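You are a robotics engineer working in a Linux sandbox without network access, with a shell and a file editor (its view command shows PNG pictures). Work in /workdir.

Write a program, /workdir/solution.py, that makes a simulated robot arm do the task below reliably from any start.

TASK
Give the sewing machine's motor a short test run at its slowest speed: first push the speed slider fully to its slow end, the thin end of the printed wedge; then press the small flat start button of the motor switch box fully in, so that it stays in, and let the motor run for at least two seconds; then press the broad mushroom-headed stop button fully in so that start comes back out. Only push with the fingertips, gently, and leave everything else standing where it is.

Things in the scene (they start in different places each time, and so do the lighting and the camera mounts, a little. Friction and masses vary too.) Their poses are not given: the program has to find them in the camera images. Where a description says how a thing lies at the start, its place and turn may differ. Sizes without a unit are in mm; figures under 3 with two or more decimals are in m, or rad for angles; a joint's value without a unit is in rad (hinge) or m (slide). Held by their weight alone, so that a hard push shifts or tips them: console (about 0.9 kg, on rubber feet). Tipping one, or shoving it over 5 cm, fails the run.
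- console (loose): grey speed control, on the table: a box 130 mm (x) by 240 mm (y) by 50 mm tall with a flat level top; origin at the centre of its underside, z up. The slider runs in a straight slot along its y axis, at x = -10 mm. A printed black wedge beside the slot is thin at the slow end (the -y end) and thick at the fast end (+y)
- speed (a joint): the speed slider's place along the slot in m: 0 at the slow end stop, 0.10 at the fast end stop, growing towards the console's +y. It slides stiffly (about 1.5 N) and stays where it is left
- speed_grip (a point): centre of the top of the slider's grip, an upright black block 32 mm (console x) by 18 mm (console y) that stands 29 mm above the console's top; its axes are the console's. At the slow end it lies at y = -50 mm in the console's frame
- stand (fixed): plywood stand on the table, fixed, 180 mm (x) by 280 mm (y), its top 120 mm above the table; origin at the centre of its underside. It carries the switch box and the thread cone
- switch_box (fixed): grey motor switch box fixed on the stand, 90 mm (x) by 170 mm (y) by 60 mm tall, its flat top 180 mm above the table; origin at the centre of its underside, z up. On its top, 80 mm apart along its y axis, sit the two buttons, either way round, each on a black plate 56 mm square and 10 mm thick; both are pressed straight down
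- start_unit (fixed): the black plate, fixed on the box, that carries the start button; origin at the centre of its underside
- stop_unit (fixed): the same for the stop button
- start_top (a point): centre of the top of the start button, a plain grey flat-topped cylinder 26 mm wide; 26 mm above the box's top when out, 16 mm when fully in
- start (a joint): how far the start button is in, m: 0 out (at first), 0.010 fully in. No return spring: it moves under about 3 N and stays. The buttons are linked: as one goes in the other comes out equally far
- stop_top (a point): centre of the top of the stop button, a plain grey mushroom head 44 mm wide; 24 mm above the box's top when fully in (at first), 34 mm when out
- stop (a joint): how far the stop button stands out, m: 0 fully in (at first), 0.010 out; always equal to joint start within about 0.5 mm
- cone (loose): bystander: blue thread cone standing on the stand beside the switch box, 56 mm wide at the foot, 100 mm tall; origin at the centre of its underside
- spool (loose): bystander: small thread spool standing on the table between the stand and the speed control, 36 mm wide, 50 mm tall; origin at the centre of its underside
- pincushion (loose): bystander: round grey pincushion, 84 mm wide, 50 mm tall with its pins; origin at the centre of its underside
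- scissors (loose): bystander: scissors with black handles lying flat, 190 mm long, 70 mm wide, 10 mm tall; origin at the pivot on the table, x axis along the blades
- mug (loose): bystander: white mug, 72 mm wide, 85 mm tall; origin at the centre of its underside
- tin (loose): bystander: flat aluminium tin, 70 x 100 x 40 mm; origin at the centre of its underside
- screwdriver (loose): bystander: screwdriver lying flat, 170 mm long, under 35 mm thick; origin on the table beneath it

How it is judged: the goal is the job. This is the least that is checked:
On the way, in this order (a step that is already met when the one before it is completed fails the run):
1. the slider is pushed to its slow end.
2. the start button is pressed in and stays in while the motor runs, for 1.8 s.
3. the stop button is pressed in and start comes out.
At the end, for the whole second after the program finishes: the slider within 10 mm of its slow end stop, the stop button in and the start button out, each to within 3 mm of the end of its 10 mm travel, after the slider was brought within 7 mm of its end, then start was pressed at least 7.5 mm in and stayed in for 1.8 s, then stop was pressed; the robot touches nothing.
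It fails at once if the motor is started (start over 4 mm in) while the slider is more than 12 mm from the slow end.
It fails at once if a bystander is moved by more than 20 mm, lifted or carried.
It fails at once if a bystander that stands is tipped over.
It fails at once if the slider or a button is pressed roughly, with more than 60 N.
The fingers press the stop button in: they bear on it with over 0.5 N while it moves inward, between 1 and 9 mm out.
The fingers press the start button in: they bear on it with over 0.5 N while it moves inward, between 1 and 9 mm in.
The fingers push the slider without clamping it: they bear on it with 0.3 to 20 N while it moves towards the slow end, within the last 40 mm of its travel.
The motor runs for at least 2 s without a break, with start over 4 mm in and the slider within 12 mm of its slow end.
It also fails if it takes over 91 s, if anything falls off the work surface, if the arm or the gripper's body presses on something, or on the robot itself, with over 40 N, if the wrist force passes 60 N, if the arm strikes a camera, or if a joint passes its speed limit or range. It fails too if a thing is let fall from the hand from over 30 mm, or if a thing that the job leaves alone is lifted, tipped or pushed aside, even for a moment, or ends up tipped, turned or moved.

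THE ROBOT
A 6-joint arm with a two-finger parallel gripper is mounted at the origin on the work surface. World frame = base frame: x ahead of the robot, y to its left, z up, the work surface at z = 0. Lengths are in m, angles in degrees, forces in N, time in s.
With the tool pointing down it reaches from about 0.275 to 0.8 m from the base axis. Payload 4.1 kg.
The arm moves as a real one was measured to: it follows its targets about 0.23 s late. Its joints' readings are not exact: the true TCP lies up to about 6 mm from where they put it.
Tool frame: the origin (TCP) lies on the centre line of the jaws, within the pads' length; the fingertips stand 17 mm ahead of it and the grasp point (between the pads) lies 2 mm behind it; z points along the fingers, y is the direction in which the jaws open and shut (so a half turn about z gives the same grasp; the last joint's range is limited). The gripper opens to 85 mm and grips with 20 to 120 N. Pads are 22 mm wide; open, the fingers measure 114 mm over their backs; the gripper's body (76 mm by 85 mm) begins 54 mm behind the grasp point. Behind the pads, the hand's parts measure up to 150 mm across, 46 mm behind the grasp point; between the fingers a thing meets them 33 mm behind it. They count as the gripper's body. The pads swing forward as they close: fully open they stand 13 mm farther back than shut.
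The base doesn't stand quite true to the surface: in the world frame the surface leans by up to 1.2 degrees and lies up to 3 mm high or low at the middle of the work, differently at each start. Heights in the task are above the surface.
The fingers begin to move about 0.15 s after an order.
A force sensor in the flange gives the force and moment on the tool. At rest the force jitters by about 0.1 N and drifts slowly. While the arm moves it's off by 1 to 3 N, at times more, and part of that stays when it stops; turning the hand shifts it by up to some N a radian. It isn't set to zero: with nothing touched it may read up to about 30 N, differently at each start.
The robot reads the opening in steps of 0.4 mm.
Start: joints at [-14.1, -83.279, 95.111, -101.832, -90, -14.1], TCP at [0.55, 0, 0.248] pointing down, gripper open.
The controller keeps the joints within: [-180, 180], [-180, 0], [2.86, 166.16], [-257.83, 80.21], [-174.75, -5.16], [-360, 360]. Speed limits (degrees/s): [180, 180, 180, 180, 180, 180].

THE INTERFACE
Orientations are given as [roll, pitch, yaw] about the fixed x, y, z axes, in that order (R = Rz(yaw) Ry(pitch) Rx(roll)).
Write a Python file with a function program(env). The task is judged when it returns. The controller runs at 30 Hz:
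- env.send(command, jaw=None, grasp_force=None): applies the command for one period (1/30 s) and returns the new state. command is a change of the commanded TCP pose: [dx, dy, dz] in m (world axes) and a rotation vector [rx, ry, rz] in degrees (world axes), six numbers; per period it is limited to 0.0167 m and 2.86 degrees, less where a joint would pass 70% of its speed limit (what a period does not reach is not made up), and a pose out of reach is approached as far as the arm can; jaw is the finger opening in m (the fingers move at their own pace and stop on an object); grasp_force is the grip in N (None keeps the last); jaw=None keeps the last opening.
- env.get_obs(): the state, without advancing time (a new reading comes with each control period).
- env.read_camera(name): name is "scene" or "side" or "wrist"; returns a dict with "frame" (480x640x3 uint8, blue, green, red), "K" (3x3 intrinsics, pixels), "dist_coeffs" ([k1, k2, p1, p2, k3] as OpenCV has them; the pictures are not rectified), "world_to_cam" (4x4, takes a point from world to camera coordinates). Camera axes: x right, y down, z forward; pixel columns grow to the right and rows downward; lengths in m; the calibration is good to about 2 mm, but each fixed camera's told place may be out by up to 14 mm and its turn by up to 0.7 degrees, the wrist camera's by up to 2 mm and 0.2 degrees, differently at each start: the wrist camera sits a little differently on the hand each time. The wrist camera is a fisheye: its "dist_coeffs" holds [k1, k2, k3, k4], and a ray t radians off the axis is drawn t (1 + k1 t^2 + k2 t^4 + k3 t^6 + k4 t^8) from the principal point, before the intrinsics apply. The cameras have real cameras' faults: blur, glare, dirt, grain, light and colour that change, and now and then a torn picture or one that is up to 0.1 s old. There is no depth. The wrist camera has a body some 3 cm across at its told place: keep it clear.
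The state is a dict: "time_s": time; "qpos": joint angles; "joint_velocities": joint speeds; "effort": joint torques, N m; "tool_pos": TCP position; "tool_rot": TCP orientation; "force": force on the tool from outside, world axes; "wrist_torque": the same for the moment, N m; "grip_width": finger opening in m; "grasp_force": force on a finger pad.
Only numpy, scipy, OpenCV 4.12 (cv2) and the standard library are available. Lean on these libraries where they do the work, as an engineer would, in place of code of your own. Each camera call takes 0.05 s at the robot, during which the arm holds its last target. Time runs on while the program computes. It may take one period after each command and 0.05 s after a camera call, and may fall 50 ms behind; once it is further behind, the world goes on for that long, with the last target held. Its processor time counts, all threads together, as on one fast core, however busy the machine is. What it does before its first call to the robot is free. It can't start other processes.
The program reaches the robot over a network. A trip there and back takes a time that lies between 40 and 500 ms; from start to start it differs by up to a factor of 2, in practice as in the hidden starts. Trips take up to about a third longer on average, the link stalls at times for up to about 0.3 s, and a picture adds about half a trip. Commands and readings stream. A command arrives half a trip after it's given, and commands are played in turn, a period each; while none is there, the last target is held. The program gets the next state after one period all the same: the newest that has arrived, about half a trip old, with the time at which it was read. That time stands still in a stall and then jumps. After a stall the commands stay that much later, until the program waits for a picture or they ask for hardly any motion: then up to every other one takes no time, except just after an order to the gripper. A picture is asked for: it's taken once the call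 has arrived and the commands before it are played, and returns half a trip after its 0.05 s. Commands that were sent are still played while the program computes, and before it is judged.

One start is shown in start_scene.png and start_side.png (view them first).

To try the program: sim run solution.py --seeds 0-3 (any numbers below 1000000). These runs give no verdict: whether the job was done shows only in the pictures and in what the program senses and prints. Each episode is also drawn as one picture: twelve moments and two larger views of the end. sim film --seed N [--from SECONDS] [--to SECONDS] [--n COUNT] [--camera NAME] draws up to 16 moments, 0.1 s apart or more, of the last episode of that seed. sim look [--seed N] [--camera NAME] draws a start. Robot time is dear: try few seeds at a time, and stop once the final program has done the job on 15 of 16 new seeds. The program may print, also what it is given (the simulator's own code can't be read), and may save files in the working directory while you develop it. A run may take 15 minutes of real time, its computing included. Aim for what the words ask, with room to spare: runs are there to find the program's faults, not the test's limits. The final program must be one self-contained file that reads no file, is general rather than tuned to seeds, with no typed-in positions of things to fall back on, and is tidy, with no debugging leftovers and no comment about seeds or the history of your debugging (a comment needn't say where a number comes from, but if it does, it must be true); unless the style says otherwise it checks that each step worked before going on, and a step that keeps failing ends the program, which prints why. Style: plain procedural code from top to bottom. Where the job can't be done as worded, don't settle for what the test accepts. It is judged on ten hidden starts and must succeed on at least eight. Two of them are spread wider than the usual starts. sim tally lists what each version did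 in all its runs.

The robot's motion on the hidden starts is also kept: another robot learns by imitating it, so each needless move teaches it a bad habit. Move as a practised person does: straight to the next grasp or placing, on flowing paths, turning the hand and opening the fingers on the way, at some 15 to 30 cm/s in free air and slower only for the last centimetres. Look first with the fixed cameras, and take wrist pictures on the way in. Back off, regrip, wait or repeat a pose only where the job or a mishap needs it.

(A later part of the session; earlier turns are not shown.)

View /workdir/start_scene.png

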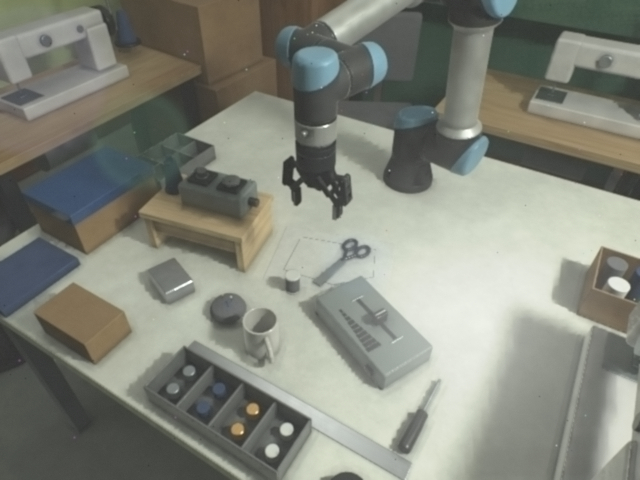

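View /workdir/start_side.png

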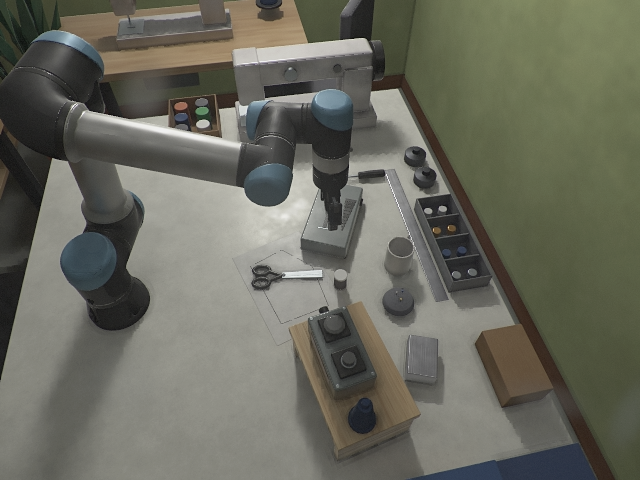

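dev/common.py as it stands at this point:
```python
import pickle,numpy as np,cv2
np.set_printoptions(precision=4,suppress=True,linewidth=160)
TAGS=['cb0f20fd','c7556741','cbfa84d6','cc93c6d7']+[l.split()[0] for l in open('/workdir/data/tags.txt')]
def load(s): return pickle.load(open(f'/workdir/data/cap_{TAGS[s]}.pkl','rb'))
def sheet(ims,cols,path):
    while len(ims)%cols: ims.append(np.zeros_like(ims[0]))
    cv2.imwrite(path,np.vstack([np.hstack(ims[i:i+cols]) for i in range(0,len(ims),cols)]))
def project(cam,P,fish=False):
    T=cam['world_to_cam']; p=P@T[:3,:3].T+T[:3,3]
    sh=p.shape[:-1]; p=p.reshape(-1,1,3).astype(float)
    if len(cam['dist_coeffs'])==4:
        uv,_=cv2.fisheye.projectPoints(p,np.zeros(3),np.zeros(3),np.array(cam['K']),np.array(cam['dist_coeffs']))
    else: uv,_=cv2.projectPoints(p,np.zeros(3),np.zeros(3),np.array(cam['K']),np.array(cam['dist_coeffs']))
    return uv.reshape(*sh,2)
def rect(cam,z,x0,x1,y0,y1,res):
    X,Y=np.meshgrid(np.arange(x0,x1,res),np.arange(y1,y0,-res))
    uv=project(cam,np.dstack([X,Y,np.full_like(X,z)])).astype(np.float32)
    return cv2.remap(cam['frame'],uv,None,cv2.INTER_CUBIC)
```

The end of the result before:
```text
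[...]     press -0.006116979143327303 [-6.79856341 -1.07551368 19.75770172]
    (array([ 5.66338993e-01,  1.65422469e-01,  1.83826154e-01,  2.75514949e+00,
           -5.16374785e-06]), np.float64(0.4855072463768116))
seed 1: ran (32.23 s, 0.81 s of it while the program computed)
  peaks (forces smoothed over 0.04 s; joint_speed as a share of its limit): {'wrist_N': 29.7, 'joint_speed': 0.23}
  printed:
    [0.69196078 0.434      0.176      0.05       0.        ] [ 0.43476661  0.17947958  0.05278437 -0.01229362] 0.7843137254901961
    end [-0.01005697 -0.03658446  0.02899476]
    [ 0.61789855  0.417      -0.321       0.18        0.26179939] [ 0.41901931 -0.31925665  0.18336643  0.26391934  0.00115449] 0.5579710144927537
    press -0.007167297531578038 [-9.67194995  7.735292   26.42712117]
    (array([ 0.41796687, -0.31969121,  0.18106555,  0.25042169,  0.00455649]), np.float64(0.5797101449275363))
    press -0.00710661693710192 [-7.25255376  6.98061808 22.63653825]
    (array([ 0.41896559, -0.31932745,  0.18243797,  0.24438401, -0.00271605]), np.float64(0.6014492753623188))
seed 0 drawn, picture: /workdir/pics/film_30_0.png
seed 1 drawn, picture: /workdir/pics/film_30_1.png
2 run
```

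```bash
cd /workdir/dev; python3 -c "import matplotlib" ; python3 - <<'E'
from common import *
log,pics=pickle.load(open('../data/exp_cb0f20fd.pkl','rb'))
sheet([p[1]['frame'] for p in pics[2:]],4,'../pics/w.png')
for p in pics: print(p[0],p[2]['time_s'],p[2]['tool_pos'],np.linalg.inv(p[1]['world_to_cam'])[:3,3])
np.set_printoptions(precision=1)
f0=log[0,8:11]
for r in log[::3]: print('%.2f'%r[0],r[1:4]*1000,(r[5:8]-r[1:4])*1000,r[8:11]-f0,'%.1f'%(r[11]*1000))
E
```

View /workdir/pics/w.png

View /workdir/pics/film_30_0.png

```text
scene 0.2333 [0.55   0.     0.2483] [1.2094 0.3579 0.8672]
side 0.5583 [0.55   0.     0.2483] [ 0.3855 -0.7187  1.0117]
wrist 3.3667 [ 0.4397 -0.2487  0.1956] [ 0.5099 -0.2262  0.3285]
wrist 4.125 [ 0.439 -0.25   0.19 ] [ 0.5079 -0.2299  0.3141]
wrist 6.0083 [ 0.4486 -0.2242  0.0769] [ 0.5177 -0.2053  0.2016]
side 6.3333 [ 0.4486 -0.2242  0.0765] [ 0.3855 -0.7187  1.0117]
scene 6.6417 [ 0.4486 -0.2242  0.0765] [1.2094 0.3579 0.8672]
wrist 13.3167 [ 0.4469 -0.3387  0.0763] [ 0.5161 -0.3198  0.2003]
wrist 17.5417 [0.5309 0.1221 0.2818] [0.6018 0.1137 0.4086]
wrist 18.275 [0.5313 0.1244 0.28  ] [0.6029 0.1197 0.4041]
wrist 25.8917 [0.5816 0.2015 0.2753] [0.6524 0.1948 0.3992]
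wrist 32.8667 [0.5821 0.2025 0.2738] [0.6537 0.1978 0.3946]
1.16 [550.   -0.  248.6] [ 0.   0.  -0.3] [0. 0. 0.] 85.3
1.27 [549.5  -1.  252.6] [ 0.5  1.  -4.3] [0.1 0.1 0.1] 85.3
1.38 [547.1  -6.5 259. ] [  2.9   6.5 -10.7] [0.2 0.1 0.1] 85.3
1.45 [542.4 -17.  264.9] [  7.5  17.  -16.5] [0.  0.1 0. ] 85.3
1.56 [536.1 -31.3 269.7] [ 13.7  30.9 -19.9] [-0.4  0.7 -0.4] 75.4
1.67 [528.4 -48.6 273.3] [ 20.3  45.7 -19.6] [ 0.5  1.  -0.6] 60.4
1.77 [519.7 -68.2 275.7] [ 26.2  58.7 -16.6] [-0.   1.7 -0.5] 43.8
1.87 [510.2 -89.6 276.8] [ 31.9  71.4 -13.1] [ 0.5  1.1 -0.2] 29.6
1.96 [ 500.2 -112.1  276.3] [36.9 82.3 -8.6] [ 0.9  0.4 -0.2] 15.0
2.08 [ 490.  -135.1  274.3] [39.  86.6 -2.3] [-0.   0.8 -0.1] 0.4
2.17 [ 479.8 -158.   270.4] [41.1 90.8  4. ] [-0.9  0.9  0.1] 0.0
2.26 [ 470.  -180.1  264.6] [43.5 95.8 10.9] [0.4 1.2 0.9] 0.0
2.38 [ 460.9 -200.7  256.5] [41.5 90.9 18.7] [-1.   0.4  0.2] 0.0
2.48 [ 452.9 -218.7  246.2] [39.6 86.5 27.2] [-0.6  0.9 -0. ] 0.0
2.58 [ 446.5 -233.   233.7] [36.1 78.5 36. ] [-0.6  0.2  0.8] 0.0
2.67 [ 442.2 -242.7  220. ] [30.8 66.6 44. ] [ 0.2  0.8 -0. ] 0.0
2.76 [ 440.  -247.8  207. ] [25.5 54.8 50.6] [ 1.   1.6 -0.7] 0.0
2.88 [ 439.2 -249.7  197. ] [17.  35.8 49.2] [ 0.2 -0.3  0.2] 0.0
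2.98 [ 439.  -250.   191.2] [10.8 22.1 43.2] [ 0.  -0.   0.3] 0.0
3.41 [ 439. -250.  190.] [0.5 0.9 4. ] [-0.8  0.2  0. ] 0.0
3.51 [ 439. -250.  190.] [0.2 0.4 1.8] [-0.2  0.8 -0.1] 0.0
3.61 [ 439. -250.  190.] [0.1 0.2 0.8] [-0.5  0.6 -0.3] 0.0
3.71 [ 439. -250.  190.] [0.  0.1 0.3] [-0.3  0.3 -0.1] 0.0
4.22 [ 439.  -249.9  189.7] [-0.  -0.1  0.3] [-0.1  0.5  0.2] 0.0
4.31 [ 439.6 -248.4  186.1] [-0.6 -1.6  3.9] [-0.2  0.4 -0.1] 0.0
4.42 [ 440.7 -245.5  178.7] [-1.6 -4.4 11.3] [-0.2  0.6  0.1] 0.0
4.52 [ 442.1 -241.7  168.4] [-3.  -8.1 21.3] [-0.4  0.3  0.2] 0.0
4.62 [ 443.6 -237.6  155.9] [ -4.2 -11.6  32.1] [-0.6 -0.   0.4] 0.0
4.71 [ 445.1 -233.5  141.9] [ -5.2 -14.2  42.3] [-0.3 -0.3  1.2] 0.0
4.82 [ 446.4 -230.   127.3] [ -5.4 -15.   49.6] [-0.  -0.1  0.2] 0.0
4.92 [ 447.5 -227.3  112.9] [ -5.1 -14.6  54.7] [0.4 0.3 0.8] 0.0
5.00 [ 448.1 -225.5   99.8] [ -4.6 -13.3  58.4] [ 0.3 -0.3  0.4] 0.0
5.11 [ 448.4 -224.6   88.7] [ -3.4 -10.3  55.5] [-1.1  0.1 -0.4] 0.0
5.22 [ 448.6 -224.3   80.8] [-2.1 -7.  48.5] [ 0.9 -0.5  0.6] 0.0
5.31 [ 448.6 -224.2   76.8] [-1.3 -4.6 39.9] [ 0.6 -0.4 -0.9] 0.0
5.42 [ 448.6 -224.2   76.5] [-0.6 -2.5 26.4] [-0.5  0.7 -0.8] 0.0
5.52 [ 448.6 -224.2   76.5] [-0.2 -1.3 15.8] [-0.5 -0.5  0.7] 0.0
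5.61 [ 448.6 -224.2   76.5] [-0.1 -0.6  8.6] [-0.1  0.8  0.1] 0.0
6.67 [ 448.6 -224.3   76.5] [0.  0.1 0. ] [0.1 0.5 0.2] 0.0
6.77 [ 448.6 -225.1   76.5] [0.  0.9 0. ] [0.2 0.3 0.1] 0.0
6.88 [ 448.5 -226.8   76.5] [0.  2.5 0. ] [0.1 0.3 0. ] 0.0
6.97 [ 448.5 -229.2   76.5] [0.1 4.9 0. ] [0.1 0.6 0.1] 0.0
7.08 [ 448.5 -232.4   76.5] [0.1 7.7 0. ] [0.1 0.5 0.2] 0.0
7.17 [ 448.4 -236.2   76.5] [ 0.2 10.7  0. ] [-0.1  1.   0.2] 0.0
7.26 [ 448.3 -240.6   76.5] [ 0.2 13.8  0. ] [ 0.1  0.9 -0.2] 0.0
7.37 [ 448.3 -245.5   76.5] [ 0.3 16.3  0. ] [0.1 0.7 0. ] 0.0
7.47 [ 448.2 -250.8   76.5] [ 0.3 18.3  0. ] [ 0.3  0.8 -0.2] 0.0
7.58 [ 448.1 -256.4   76.5] [ 0.3 20.3  0. ] [ 0.4  1.  -0.5] 0.0
7.67 [ 448.  -262.2   76.5] [ 0.4 22.2  0. ] [-0.1  1.  -0.6] 0.0
7.77 [ 447.9 -268.2   76.5] [ 0.4 23.6  0. ] [0.1 1.  0. ] 0.0
7.88 [ 447.8 -274.2   76.5] [ 0.4 24.1  0. ] [0.3 1.2 0.3] 0.0
7.97 [ 447.8 -280.3   76.5] [ 0.4 25.1  0. ] [-0.2  0.5  0.2] 0.0
8.07 [ 447.7 -286.3   76.5] [ 0.4 25.4  0. ] [-0.2  1.1  0. ] 0.0
8.18 [ 447.6 -292.1   76.5] [ 0.4 24.9  0. ] [-0.4  0.9  0.1] 0.0
8.27 [ 447.5 -297.7   76.5] [ 0.4 25.1 -0. ] [-0.4  2.6  0.9] -0.0
8.38 [ 447.4 -303.    76.5] [ 0.4 23.9 -0. ] [-1.1  1.8  0.4] -0.0
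8.47 [ 447.4 -307.8   76.5] [ 0.3 22.8 -0.1] [-1.3  2.1  0.7] -0.0
8.57 [ 447.3 -312.2   76.5] [ 0.3 21.9 -0.1] [-1.1  2.3 -0. ] -0.0
8.68 [ 447.2 -316.1   76.5] [ 0.2 19.7 -0.1] [-1.6  2.  -0.3] -0.0
8.77 [ 447.2 -319.2   76.5] [ 0.2 18.1 -0.1] [-1.1  2.3 -0.4] -0.0
8.88 [ 447.2 -321.7   76.5] [ 0.1 15.3 -0.2] [-2.1  2.3 -0.9] -0.0
8.97 [ 447.1 -323.4   76.5] [ 0.  12.9 -0.2] [-2.4  1.4  0.1] -0.0
9.07 [ 447.1 -324.2   76.5] [ 0.   9.8 -0.2] [-2.4  1.7 -0.5] -0.0
9.18 [ 447.1 -324.2   76.5] [-0.1  6.3 -0.2] [-1.7  2.3 -0.4] -0.0
9.28 [ 447.1 -324.2   76.5] [-0.1  3.8 -0.2] [-1.7  2.3 -0.1] -0.0
9.37 [ 447.1 -324.2   76.5] [-0.1  2.1 -0.2] [-1.   2.3 -0.8] -0.0
9.45 [ 447.1 -324.2   76.5] [-0.1  1.2 -0.2] [-1.5  2.1 -0.8] -0.0
9.56 [ 447.1 -324.6   76.5] [-0.1  1.  -0.2] [-1.2  2.1 -0.9] -0.0
9.67 [ 447.1 -325.1   76.5] [-0.1  1.2 -0.2] [-1.7  1.7 -0.8] -0.0
9.77 [ 447.1 -325.6   76.5] [-0.1  1.6 -0.2] [-1.7  1.8 -0.8] -0.0
9.88 [ 447.1 -326.1   76.5] [-0.1  2.  -0.2] [-1.5  1.9 -0.8] -0.0
9.97 [ 447.1 -326.6   76.5] [-0.1  2.2 -0.2] [-1.8  1.7 -0.6] -0.0
10.07 [ 447.1 -327.1   76.5] [-0.1  2.3 -0.2] [-1.5  1.8 -0.6] -0.0
10.18 [ 447.1 -327.6   76.5] [-0.1  2.3 -0.2] [-1.3  2.1 -0.6] -0.0
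10.28 [ 447.1 -328.1   76.5] [-0.1  2.3 -0.2] [-1.4  1.6 -0.7] -0.0
10.38 [ 447.1 -328.6   76.5] [-0.1  2.3 -0.2] [-1.3  1.9 -0.6] -0.0
10.47 [ 447.  -329.1   76.5] [-0.1  2.4 -0.2] [-1.1  2.4 -0.7] -0.0
10.57 [ 447.  -329.6   76.5] [-0.1  2.3 -0.2] [-1.6  2.1 -0.6] -0.0
10.68 [ 447.  -330.1   76.5] [-0.1  2.5 -0.2] [-1.8  4.8  1. ] -0.0
10.76 [ 447.  -330.6   76.5] [-0.   2.6 -0.2] [-1.   4.2  0.3] -0.0
10.88 [ 447.  -331.1   76.5] [ 0.   2.6 -0.2] [-0.3  4.4  0. ] -0.0
10.97 [ 447.  -331.6   76.5] [ 0.1  2.6 -0.2] [ 0.1  4.6 -0.4] -0.0
11.06 [ 447.  -332.1   76.5] [ 0.   2.7 -0.2] [ 0.3  4.2 -0.5] -0.0
11.17 [ 447.  -332.6   76.5] [ 0.1  2.6 -0.2] [-0.4  4.3 -0.8] -0.0
11.25 [ 447.  -333.1   76.5] [ 0.   2.7 -0.2] [-0.1  4.2 -0.8] -0.0
11.38 [ 447.  -333.6   76.5] [ 0.   2.6 -0.2] [-0.3  3.9 -1. ] -0.0
11.46 [ 447.  -334.1   76.5] [ 0.1  2.7 -0.2] [ 0.2  4.1 -0.9] -0.0
11.57 [ 447.  -334.6   76.5] [ 0.   2.6 -0.2] [ 0.1  4.3 -0.8] -0.0
11.68 [ 447.  -335.1   76.5] [ 0.   2.6 -0.3] [-0.   3.9 -0.7] -0.0
11.78 [ 446.9 -335.6   76.5] [ 0.   2.6 -0.2] [ 0.3  4.2 -0.6] -0.0
11.88 [ 446.9 -336.1   76.5] [ 0.   2.6 -0.2] [ 0.2  4.  -1. ] -0.0
11.97 [ 446.9 -336.6   76.5] [ 0.1  2.6 -0.2] [ 0.6  3.9 -1.1] -0.0
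12.07 [ 446.9 -337.1   76.5] [ 0.   2.6 -0.2] [ 0.5  4.3 -1.1] -0.0
12.18 [ 446.9 -337.6   76.5] [ 0.   2.6 -0.2] [ 0.4  4.  -1.2] -0.0
12.28 [ 446.9 -338.1   76.5] [ 0.   2.6 -0.3] [ 0.1  4.4 -1.1] -0.0
12.38 [ 446.9 -338.6   76.5] [ 0.   2.6 -0.2] [-0.1  4.5 -1. ] -0.0
12.47 [ 446.9 -339.1   76.5] [ 0.   2.6 -0.3] [ 0.   4.6 -0.8] -0.0
12.57 [ 446.9 -339.2   76.5] [ 0.   2.3 -0.2] [ 0.3  4.5 -0.7] -0.0
12.68 [ 446.9 -339.2   76.5] [ 0.   1.8 -0.2] [ 0.2  4.2 -1.1] -0.0
12.78 [ 446.9 -339.2   76.5] [ 0.   1.2 -0.2] [ 0.3  4.5 -1.1] -0.0
12.88 [ 446.9 -339.2   76.5] [ 0.   0.9 -0.2] [ 0.3  4.4 -0.9] -0.0
12.97 [ 446.9 -339.2   76.5] [-0.   0.6 -0.2] [ 0.5  4.1 -0.9] -0.0
13.38 [ 446.9 -339.2   77.1] [-0.   0.4 -0.8] [ 0.6  4.1 -0.9] -0.0
13.50 [ 446.9 -338.9   80. ] [-0.   0.1 -3.8] [ 0.4  4.  -0.9] -0.0
13.60 [ 446.9 -338.4   85.4] [-0.  -0.4 -9.1] [ 0.3  4.  -0.9] -0.0
13.69 [ 446.9 -337.8   93. ] [ -0.1  -0.9 -16.5] [ 0.9  3.4 -2.6] -0.0
13.78 [ 446.9 -337.2  102.7] [ -0.1  -1.5 -25.1] [ 0.3  2.7 -2. ] -0.0
13.89 [ 446.9 -336.5  114.4] [ -0.1  -2.1 -33.4] [-0.1  1.1 -0.9] -0.0
13.98 [ 447.  -335.8  127.9] [ -0.1  -2.5 -42.3] [-0.4  0.4  0.5] 0.0
14.09 [ 447.  -335.1  143.2] [ -0.1  -2.8 -49.8] [-0.8  0.5  0.1] 0.0
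14.18 [ 447.2 -334.1  160. ] [ -0.2  -3.2 -58.2] [-0.2  0.4 -0.1] 0.0
14.29 [ 447.4 -332.6  178.2] [ -0.4  -4.1 -64.3] [ 0.2  0.7 -0.2] 0.0
14.40 [ 447.9 -330.1  197.6] [ -0.7  -5.9 -69.4] [ 0.6 -0.9 -0.6] 0.0
14.50 [ 448.7 -325.8  217.9] [ -1.4  -9.5 -74.7] [0.2 1.1 0.3] 0.0
14.58 [ 450.1 -318.4  238.3] [ -2.6 -16.  -81.5] [ 0.6  0.4 -1.4] 0.0
14.70 [ 452.3 -306.6  257.4] [ -4.4 -26.  -79.9] [-0.   0.1 -0.9] 0.0
14.78 [ 455.4 -290.1  273.6] [ -7.1 -40.5 -81.8] [ 0.4 -0.2  0.9] 0.0
14.90 [ 459.2 -269.8  285.8] [ -9.6 -55.1 -69.4] [-0.9 -0.7 -0.9] 0.0
14.99 [ 463.4 -247.3  294.5] [-12.4 -70.3 -60.1] [-0.6 -0.5  0.1] 0.0
15.09 [ 467.8 -223.6  300.5] [-14.5 -82.7 -48.1] [-0.8  0.6  0.4] 0.0
15.20 [ 472.2 -199.3  304.6] [-15.9 -90.5 -35.5] [ 0.5 -1.   0.1] 0.0
15.30 [ 476.7 -174.7  307.2] [-16.8 -96.1 -25.9] [-0.3 -0.6 -0.2] 0.0
15.40 [ 481.2 -150.1  308.8] [-17.2 -99.4 -18. ] [ 0.8 -0.7  0.9] 0.0
15.50 [ 485.7 -125.7  309.5] [ -17.4 -101.   -11.8] [ 1.1 -0.8  0.9] 0.0
15.60 [ 490.1 -101.6  309.5] [ -17.4 -101.3   -7.1] [ 1.7 -1.   0.5] 0.0
15.68 [494.4 -77.9 309.1] [ -18.  -104.8   -3.9] [ 2.3 -0.5 -0.4] 0.0
15.80 [498.6 -54.9 308.2] [-17.  -99.4  -0.6] [1.8 0.2 0.1] 0.0
15.90 [502.7 -32.6 307. ] [-16.6 -97.4   1.7] [ 2.2 -0.2 -0.4] 0.0
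15.99 [506.6 -11.3 305.5] [-16.5 -96.8   3.5] [ 1.  -0.6  0.7] 0.0
16.09 [510.3   9.1 303.8] [-15.9 -93.5   5. ] [ 2.6 -0.   0.2] 0.0
16.20 [513.8  28.2 301.9] [-14.9 -87.8   6.1] [ 1.8 -1.2 -0.8] 0.0
16.29 [517.1  46.1 299.9] [-14.5 -85.2   7.2] [ 2.9 -1.8  0. ] 0.0
16.39 [520.1  62.5 297.7] [-13.7 -80.2   7.9] [ 1.4 -2.   0.3] 0.0
16.48 [522.8  77.4 295.5] [-13.3 -78.    8.9] [ 2.5 -0.4 -0. ] 0.0
16.59 [525.2  90.6 293.1] [-11.7 -68.4   9.2] [ 2.1 -0.5 -0.6] 0.0
16.68 [527.2 101.8 290.7] [-11.3 -65.1  10.1] [ 1.7 -0.6  0.1] 0.0
16.80 [528.9 111.1 288.2] [-10.  -57.8  10.6] [ 3.4 -0.7  0.2] 0.0
16.88 [530.2 118.1 285.6] [ -9.2 -53.   11.6] [ 4.  -1.5  0.3] 0.0
17.00 [531.  122.7 282.9] [ -7.2 -41.8  11.6] [ 3.1 -1.3  0.1] 0.0
17.09 [531.3 124.3 280.6] [ -5.6 -32.3  11.9] [ 3.5 -1.3  0.7] 0.0
17.58 [531.3 124.4 280. ] [-0.3 -1.6  1.3] [ 3.3 -1.  -0.7] 0.0
17.68 [531.3 124.4 280. ] [-0.1 -0.7  0.6] [ 2.8 -1.1 -0.4] 0.0
17.77 [531.3 124.4 280. ] [-0.  -0.3  0.3] [ 3.1 -0.9 -0.2] 0.0
17.88 [531.3 124.4 280. ] [-0.  -0.1  0.1] [ 3.1 -0.9 -0.2] 0.0
18.43 [531.5 124.4 279.8] [-0.2 -0.   0.2] [ 3.2 -1.  -0. ] 0.0
18.52 [533.9 124.9 276.8] [-2.6 -0.5  3.2] [ 3.3 -1.1  0.1] 0.0
18.63 [538.2 125.7 271.1] [-6.9 -1.3  8.9] [ 3.4 -1.2 -0.3] 0.0
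18.73 [543.2 126.7 263.3] [-11.8  -2.2  16.6] [ 3. -1.  0.] 0.0
18.83 [547.7 127.5 254.4] [-15.1  -2.8  24.1] [ 3.  -0.5  0.4] 0.0
18.93 [550.6 128.1 245.7] [-15.5  -2.9  29.6] [ 3.6 -0.8 -0.1] 0.0
19.02 [551.9 128.3 238.5] [-13.3  -2.5  31.9] [ 3.3 -1.4  0.3] 0.0
19.13 [552.1 128.3 234.7] [-9.  -1.7 28.1] [ 3.  -1.6  0.2] 0.0
19.23 [552.1 128.3 234.4] [-5.3 -1.  20.2] [ 2.6 -0.6  0.4] 0.0
19.32 [552.1 128.3 234.4] [-2.8 -0.6 13.2] [ 3.4 -1.5 -0.4] 0.0
19.43 [552.1 128.3 234.4] [-1.3 -0.3  6.9] [ 3.7 -0.8 -0.4] 0.0
19.52 [552.1 128.3 234.4] [-0.6 -0.1  3.4] [ 3.7 -1.   0.3] 0.0
19.62 [552.1 128.3 234.3] [-0.3 -0.   1.6] [ 3.8 -0.5  0.2] 0.0
19.73 [552.1 128.3 233.9] [-0.1  0.   1.1] [ 3.5 -0.8  0.7] 0.0
19.83 [552.1 128.3 233.5] [-0.   0.   1.2] [ 3.5 -0.9  0.4] 0.0
19.93 [552.1 128.3 233.1] [-0.   0.   1.4] [ 3.4 -0.8  0.3] 0.0
20.03 [552.1 128.3 232.7] [0.  0.  1.5] [ 3.5 -0.9  0.5] 0.0
20.13 [552.1 128.3 232.3] [-0.   0.   1.6] [ 3.5 -0.8  0.5] 0.0
20.23 [552.1 128.3 231.9] [ 0.  -0.   1.7] [ 3.3 -0.8  0.3] 0.0
20.33 [552.1 128.3 231.5] [0.  0.  1.7] [ 3.6 -0.9  0.3] 0.0
20.43 [552.1 128.3 231.1] [0.  0.  1.7] [ 3.6 -1.2  0. ] 0.0
20.52 [552.1 128.3 230.7] [ 0.  -0.   1.7] [ 3.6 -1.2  0.2] 0.0
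20.63 [552.1 128.3 230.3] [0.  0.  1.7] [ 3.9 -1.2 -0.1] 0.0
20.73 [552.1 128.3 229.9] [0.  0.  1.7] [ 3.  -0.7  2.5] -0.0
20.83 [552.1 128.3 229.5] [0.  0.  1.9] [ 2.6 -1.1  3.3] -0.0
20.93 [552.1 128.3 229.1] [0.  0.  1.9] [ 2.5 -1.1  2.5] -0.0
21.03 [552.1 128.3 228.7] [0.  0.  1.9] [ 2.6 -0.8  2.8] -0.0
21.13 [552.1 128.3 228.3] [0.  0.1 1.9] [ 2.6 -0.8  2.8] -0.0
21.22 [552.1 128.3 227.9] [0. 0. 2.] [ 2.9 -1.   3.3] -0.0
21.32 [552.1 128.3 227.5] [0.  0.  1.9] [ 2.5 -0.7  2.9] -0.0
21.43 [552.1 128.3 227.1] [0.1 0.  1.9] [ 2.6 -0.6  3. ] -0.0
21.53 [552.1 128.3 226.7] [0.  0.  1.9] [ 2.4 -0.3  2.9] -0.0
21.63 [552.1 128.3 226.3] [0.1 0.  1.9] [ 2.8 -0.6  2.5] -0.0
21.73 [552.1 128.3 225.9] [0.1 0.  1.9] [ 2.8 -0.5  2.8] -0.0
21.83 [552.1 128.3 225.5] [0.1 0.  1.9] [ 3.  -0.2  2.9] -0.0
21.93 [552.1 128.3 225.1] [0.1 0.1 1.9] [ 2.8 -0.4  3.2] -0.0
22.03 [552.1 128.3 224.7] [0.  0.  1.9] [ 2.7 -0.3  3.1] -0.0
22.12 [552.1 128.3 224.4] [0.1 0.1 1.8] [ 2.9 -0.6  2.9] -0.0
22.15 [552.1 128.3 224. ] [0.1 0.1 2.1] [ 2.6 -0.3  2.7] -0.0
22.15 [552.1 128.3 224. ] [0.1 0.1 2.1] [ 2.6 -0.3  2.7] -0.0
22.43 [552.1 128.3 223.7] [0.1 0.1 1.3] [ 3.1 -0.2  3. ] -0.0
22.53 [552.1 128.3 223.3] [0.1 0.1 1.6] [ 3.  -0.2  2.8] -0.0
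22.63 [552.1 128.3 222.9] [0.1 0.1 1.8] [ 2.8 -0.5  2.7] -0.0
22.73 [552.1 128.3 222.5] [0.1 0.1 2. ] [ 2.8 -0.2  2.7] -0.0
22.83 [552.1 128.3 222.3] [0.1 0.1 1.9] [ 3.2 -0.1  2.9] -0.0
22.92 [552.1 128.3 222. ] [0.1 0.1 2. ] [ 3.  -0.2  3. ] -0.0
23.03 [552.1 128.3 221.6] [0.1 0.1 1.9] [ 2.8 -0.5  3. ] -0.0
23.12 [552.1 128.3 221.2] [0.1 0.1 2. ] [ 2.8 -0.7  3.2] 0.0
23.23 [552.1 128.3 220.9] [0.1 0.1 1.8] [ 2.8 -0.4  3.1] 0.0
23.32 [552.1 128.3 220.5] [0.1 0.1 1.9] [ 2.8 -0.2  2.8] 0.0
23.43 [552.1 128.3 220.1] [0.1 0.1 1.8] [ 2.9 -0.2  3. ] 0.0
23.52 [552.1 128.3 219.7] [0.1 0.1 1.9] [ 2.9 -0.1  3. ] 0.0
23.63 [552.1 128.3 219.5] [0.1 0.1 2. ] [ 0.4 -0.6  9.1] 0.0
23.72 [552.1 128.3 219.5] [0.1 0.1 1.9] [-1.5 -0.5 12.8] 0.0
23.81 [552.1 128.3 219.5] [0.2 0.1 1.9] [-3.3 -0.7 16.6] 0.0
23.92 [552.1 128.3 219.5] [0.2 0.1 1.8] [-5.  -1.  20.3] 0.0
24.03 [552.1 128.3 219.5] [0.2 0.1 1.8] [-5.9 -1.2 21.9] 0.0
24.06 [552.1 128.3 219.5] [0.2 0.1 1.8] [-6.  -1.  22.1] 0.0
24.06 [552.1 128.4 222.1] [ 0.2  0.1 -0.8] [-6.  -1.  22.1] 0.0
24.32 [552.3 128.9 229.1] [-0.1 -0.5 -7.9] [-6.3 -1.1 23.2] 0.0
24.43 [553.2 131.2 239.4] [ -1.   -2.8 -18.2] [-6.1 -1.1 23.1] 0.0
24.53 [555.5 136.8 251. ] [ -3.2  -8.4 -29.7] [-6.3 -1.2 22.9] 0.0
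24.62 [559.4 146.5 261.1] [ -7.2 -18.  -39.8] [-3.4 -0.8 15.5] 0.0
24.73 [564.4 158.8 268.2] [-12.3 -30.3 -45.7] [ 2.3 -1.  -0.5] 0.0
24.83 [569.6 171.8 272.3] [-17.2 -42.6 -44.3] [ 3.5 -1.1 -1.1] 0.0
24.93 [574.4 183.8 274.4] [-21.  -52.4 -38.1] [ 3.3 -0.8 -0.9] 0.0
25.03 [578.4 193.6 275.2] [-22.9 -57.4 -29.1] [ 3.6 -1.6 -1.4] 0.0
25.13 [581.  200.1 275.4] [-22.2 -56.1 -20. ] [ 3.3 -1.9 -0.3] 0.0
25.22 [582.  202.5 275.4] [-19.7 -50.1 -13.4] [ 3.9 -2.2  1. ] 0.0
25.32 [582.  202.5 275.4] [-14.7 -37.7  -7.2] [ 2.7 -1.3  0.3] 0.0
25.43 [582.  202.5 275.4] [-10.1 -26.3  -3.7] [ 3.1 -1.  -0.8] 0.0
25.53 [582.  202.5 275.4] [ -5.9 -15.4  -1.6] [ 3.6 -1.7 -0.2] 0.0
26.07 [582.  202.5 273.6] [-0.1 -0.2  1.8] [ 3.4 -1.4  0.5] 0.0
26.17 [582.  202.5 265.8] [-0.  -0.1  9.6] [ 3.4 -1.3  0.3] 0.0
26.26 [582.  202.5 255.4] [-0. -0. 20.] [ 3.4 -1.4  0.2] 0.0
26.37 [582.  202.5 246.3] [ 0.   0.  28.1] [ 3.4 -1.9  0.6] 0.0
26.47 [582.  202.5 242.4] [ 0.1  0.  27.9] [ 4.  -1.4  0.7] 0.0
26.57 [582.  202.5 242.4] [ 0.1  0.  21. ] [ 3.6 -1.6  0.1] 0.0
26.66 [582.  202.5 242.4] [ 0.1  0.  13.7] [3.3 0.2 0.6] 0.0
26.77 [582.  202.5 242.4] [0.  0.  6.6] [ 3.5 -1.5 -0.4] 0.0
26.87 [582.  202.5 242.4] [0.  0.  3.1] [ 2.6 -1.1 -0.2] 0.0
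26.92 [582.  202.5 242.4] [0. 0. 2.] [ 3.4 -0.9 -0.3] 0.0
26.92 [582.  202.5 242.4] [0. 0. 2.] [ 3.4 -0.9 -0.3] 0.0
27.16 [582.  202.5 242.3] [0.  0.  0.4] [ 3.6 -1.1 -0. ] 0.0
27.24 [582.  202.5 241.9] [0.  0.  0.7] [ 3.6 -0.6  0.1] 0.0
27.37 [582.  202.5 241.5] [0. 0. 1.] [ 3.9 -0.9 -0.2] 0.0
27.47 [582.  202.5 241.1] [-0.   0.   1.3] [ 3.7 -0.8  0.1] 0.0
27.57 [582.  202.5 240.7] [-0.   0.   1.6] [ 3.7 -0.9  0.2] 0.0
27.67 [582.  202.5 240.3] [0.  0.  1.7] [ 3.4 -0.8 -0. ] 0.0
27.77 [582.  202.5 239.9] [0.  0.  1.7] [ 3.6 -0.8  0.1] 0.0
27.87 [582.  202.5 239.5] [0.  0.  1.8] [ 3.3 -1.1  0.1] 0.0
27.96 [582.  202.5 239.1] [-0.   0.   1.8] [ 3.2 -1.  -0.1] 0.0
28.06 [582.  202.5 238.7] [0.  0.  1.9] [ 2.4 -1.2  3. ] 0.0
28.16 [582.  202.5 238.4] [0.  0.  1.9] [ 2.4 -1.1  2.8] 0.0
28.26 [582.  202.5 238. ] [0.  0.  1.9] [ 2.  -0.9  2.5] 0.0
28.34 [582.  202.5 237.6] [0. 0. 2.] [ 2.4 -0.9  3. ] 0.0
28.42 [582.  202.5 237.2] [0.  0.  2.1] [ 2.2 -1.   3.2] 0.0
28.42 [582.  202.5 237.2] [0.  0.  2.1] [ 2.2 -1.   3.2] 0.0
28.42 [582.  202.5 237.2] [0.  0.  2.1] [ 2.2 -1.   3.2] 0.0
28.75 [582.  202.5 236.9] [0.  0.  1.2] [ 2.7 -0.8  2.7] 0.0
28.86 [582.  202.5 236.5] [0.  0.  1.4] [ 2.9 -0.5  2.8] 0.0
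28.96 [582.  202.5 236.1] [0.  0.  1.6] [ 2.9 -0.7  2.8] 0.0
29.07 [582.  202.5 235.7] [0.  0.  1.9] [ 2.8 -1.   3. ] 0.0
29.17 [582.  202.5 235.5] [0.  0.  1.9] [ 2.8 -1.2  2.8] 0.0
29.26 [582.  202.5 235.1] [0. 0. 2.] [ 2.6 -0.8  2.8] 0.0
29.37 [582.  202.5 234.8] [0.  0.  1.9] [ 2.8 -1.   3. ] 0.0
29.45 [582.  202.5 234.4] [0.  0.1 2. ] [ 2.7 -0.8  2.8] 0.0
29.55 [582.  202.5 234.1] [0.1 0.  1.9] [ 2.6 -0.7  2.6] 0.0
29.67 [582.  202.5 233.7] [0.1 0.  1.8] [ 2.8 -0.8  2.3] 0.0
29.76 [582.  202.5 233.3] [0.  0.  1.9] [ 2.9 -0.4  2.9] 0.0
29.86 [582.  202.5 232.9] [0.1 0.1 1.9] [ 3.  -0.4  2.8] 0.0
29.97 [582.  202.5 232.5] [0.1 0.1 1.9] [ 2.9 -0.3  2.9] 0.0
30.06 [582.  202.5 232.1] [0.1 0.1 2. ] [ 3.  -0.6  3. ] 0.0
30.15 [582.  202.5 231.9] [0.  0.1 1.9] [ 2.8 -0.7  3.1] 0.0
30.15 [582.  202.5 231.7] [0.  0.1 2. ] [ 2.8 -0.7  3.1] 0.0
30.36 [582.  202.5 231.6] [0.1 0.1 1.3] [ 3.1 -0.7  2.7] 0.0
30.47 [582.  202.5 231.2] [0.1 0.1 1.4] [ 3.5 -0.5  2.7] 0.0
30.56 [582.  202.5 230.8] [0.1 0.1 1.6] [ 3.1 -0.8  2.9] 0.0
30.66 [582.  202.5 230.4] [0.1 0.1 1.8] [ 3.4 -0.8  3.1] 0.0
30.76 [582.  202.5 230. ] [0.1 0.1 1.9] [ 3.1 -0.4  3.2] 0.0
30.87 [582.  202.5 229.6] [0.1 0.1 2. ] [ 3.2 -0.5  3.4] 0.0
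30.97 [582.  202.5 229.3] [0.1 0.1 1.9] [ 3.  -0.5  3.1] 0.0
31.07 [582.  202.5 228.9] [0.1 0.1 1.9] [ 3.2 -0.7  3.1] 0.0
31.17 [582.  202.5 228.5] [0.1 0.1 2. ] [ 1.8 -0.8  6.7] 0.0
31.26 [582.  202.5 228.5] [0.1 0.1 2. ] [ 0.3 -1.   9.8] 0.0
31.37 [582.  202.5 228.5] [0.1 0.1 1.9] [-1.5 -1.5 13.9] 0.0
31.47 [582.  202.5 228.5] [0.1 0.1 1.8] [-3.1 -1.6 17.2] 0.0
31.57 [582.  202.5 228.5] [0.1 0.1 1.7] [-3.7 -2.  18.9] 0.0
31.65 [582.  202.5 228.5] [0.1 0.1 1.8] [-4.  -2.2 19.4] 0.0
31.77 [582.  202.5 229.2] [0.2 0.1 1.1] [-4.1 -2.  19.8] 0.0
31.82 [582.  202.5 237.8] [ 0.1  0.1 -7.5] [-4.1 -2.1 20. ] 0.0
31.82 [582.  202.5 252. ] [  0.1   0.1 -21.7] [-4.1 -2.1 20. ] 0.0
32.05 [582.  202.5 266.1] [  0.1   0.1 -35.8] [-3.4 -1.9 17.7] 0.0
32.16 [582.  202.5 274.7] [  0.1   0.1 -44.4] [-2.  -1.5 15.1] 0.0
32.27 [582.  202.5 275.4] [ -0.1   0.1 -44. ] [ 3.7 -1.3 -0.7] 0.0
32.36 [582.  202.5 275.4] [ -0.1  -0.  -38.8] [ 3.4 -1.  -1.2] 0.0
32.44 [582.  202.5 275.4] [  0.1  -0.  -30.4] [ 2.9 -0.9 -0.1] 0.0
Traceback (most recent call last):
  File "<string>", line 1, in <module>
    import matplotlib
ModuleNotFoundError: No module named 'matplotlib'
```

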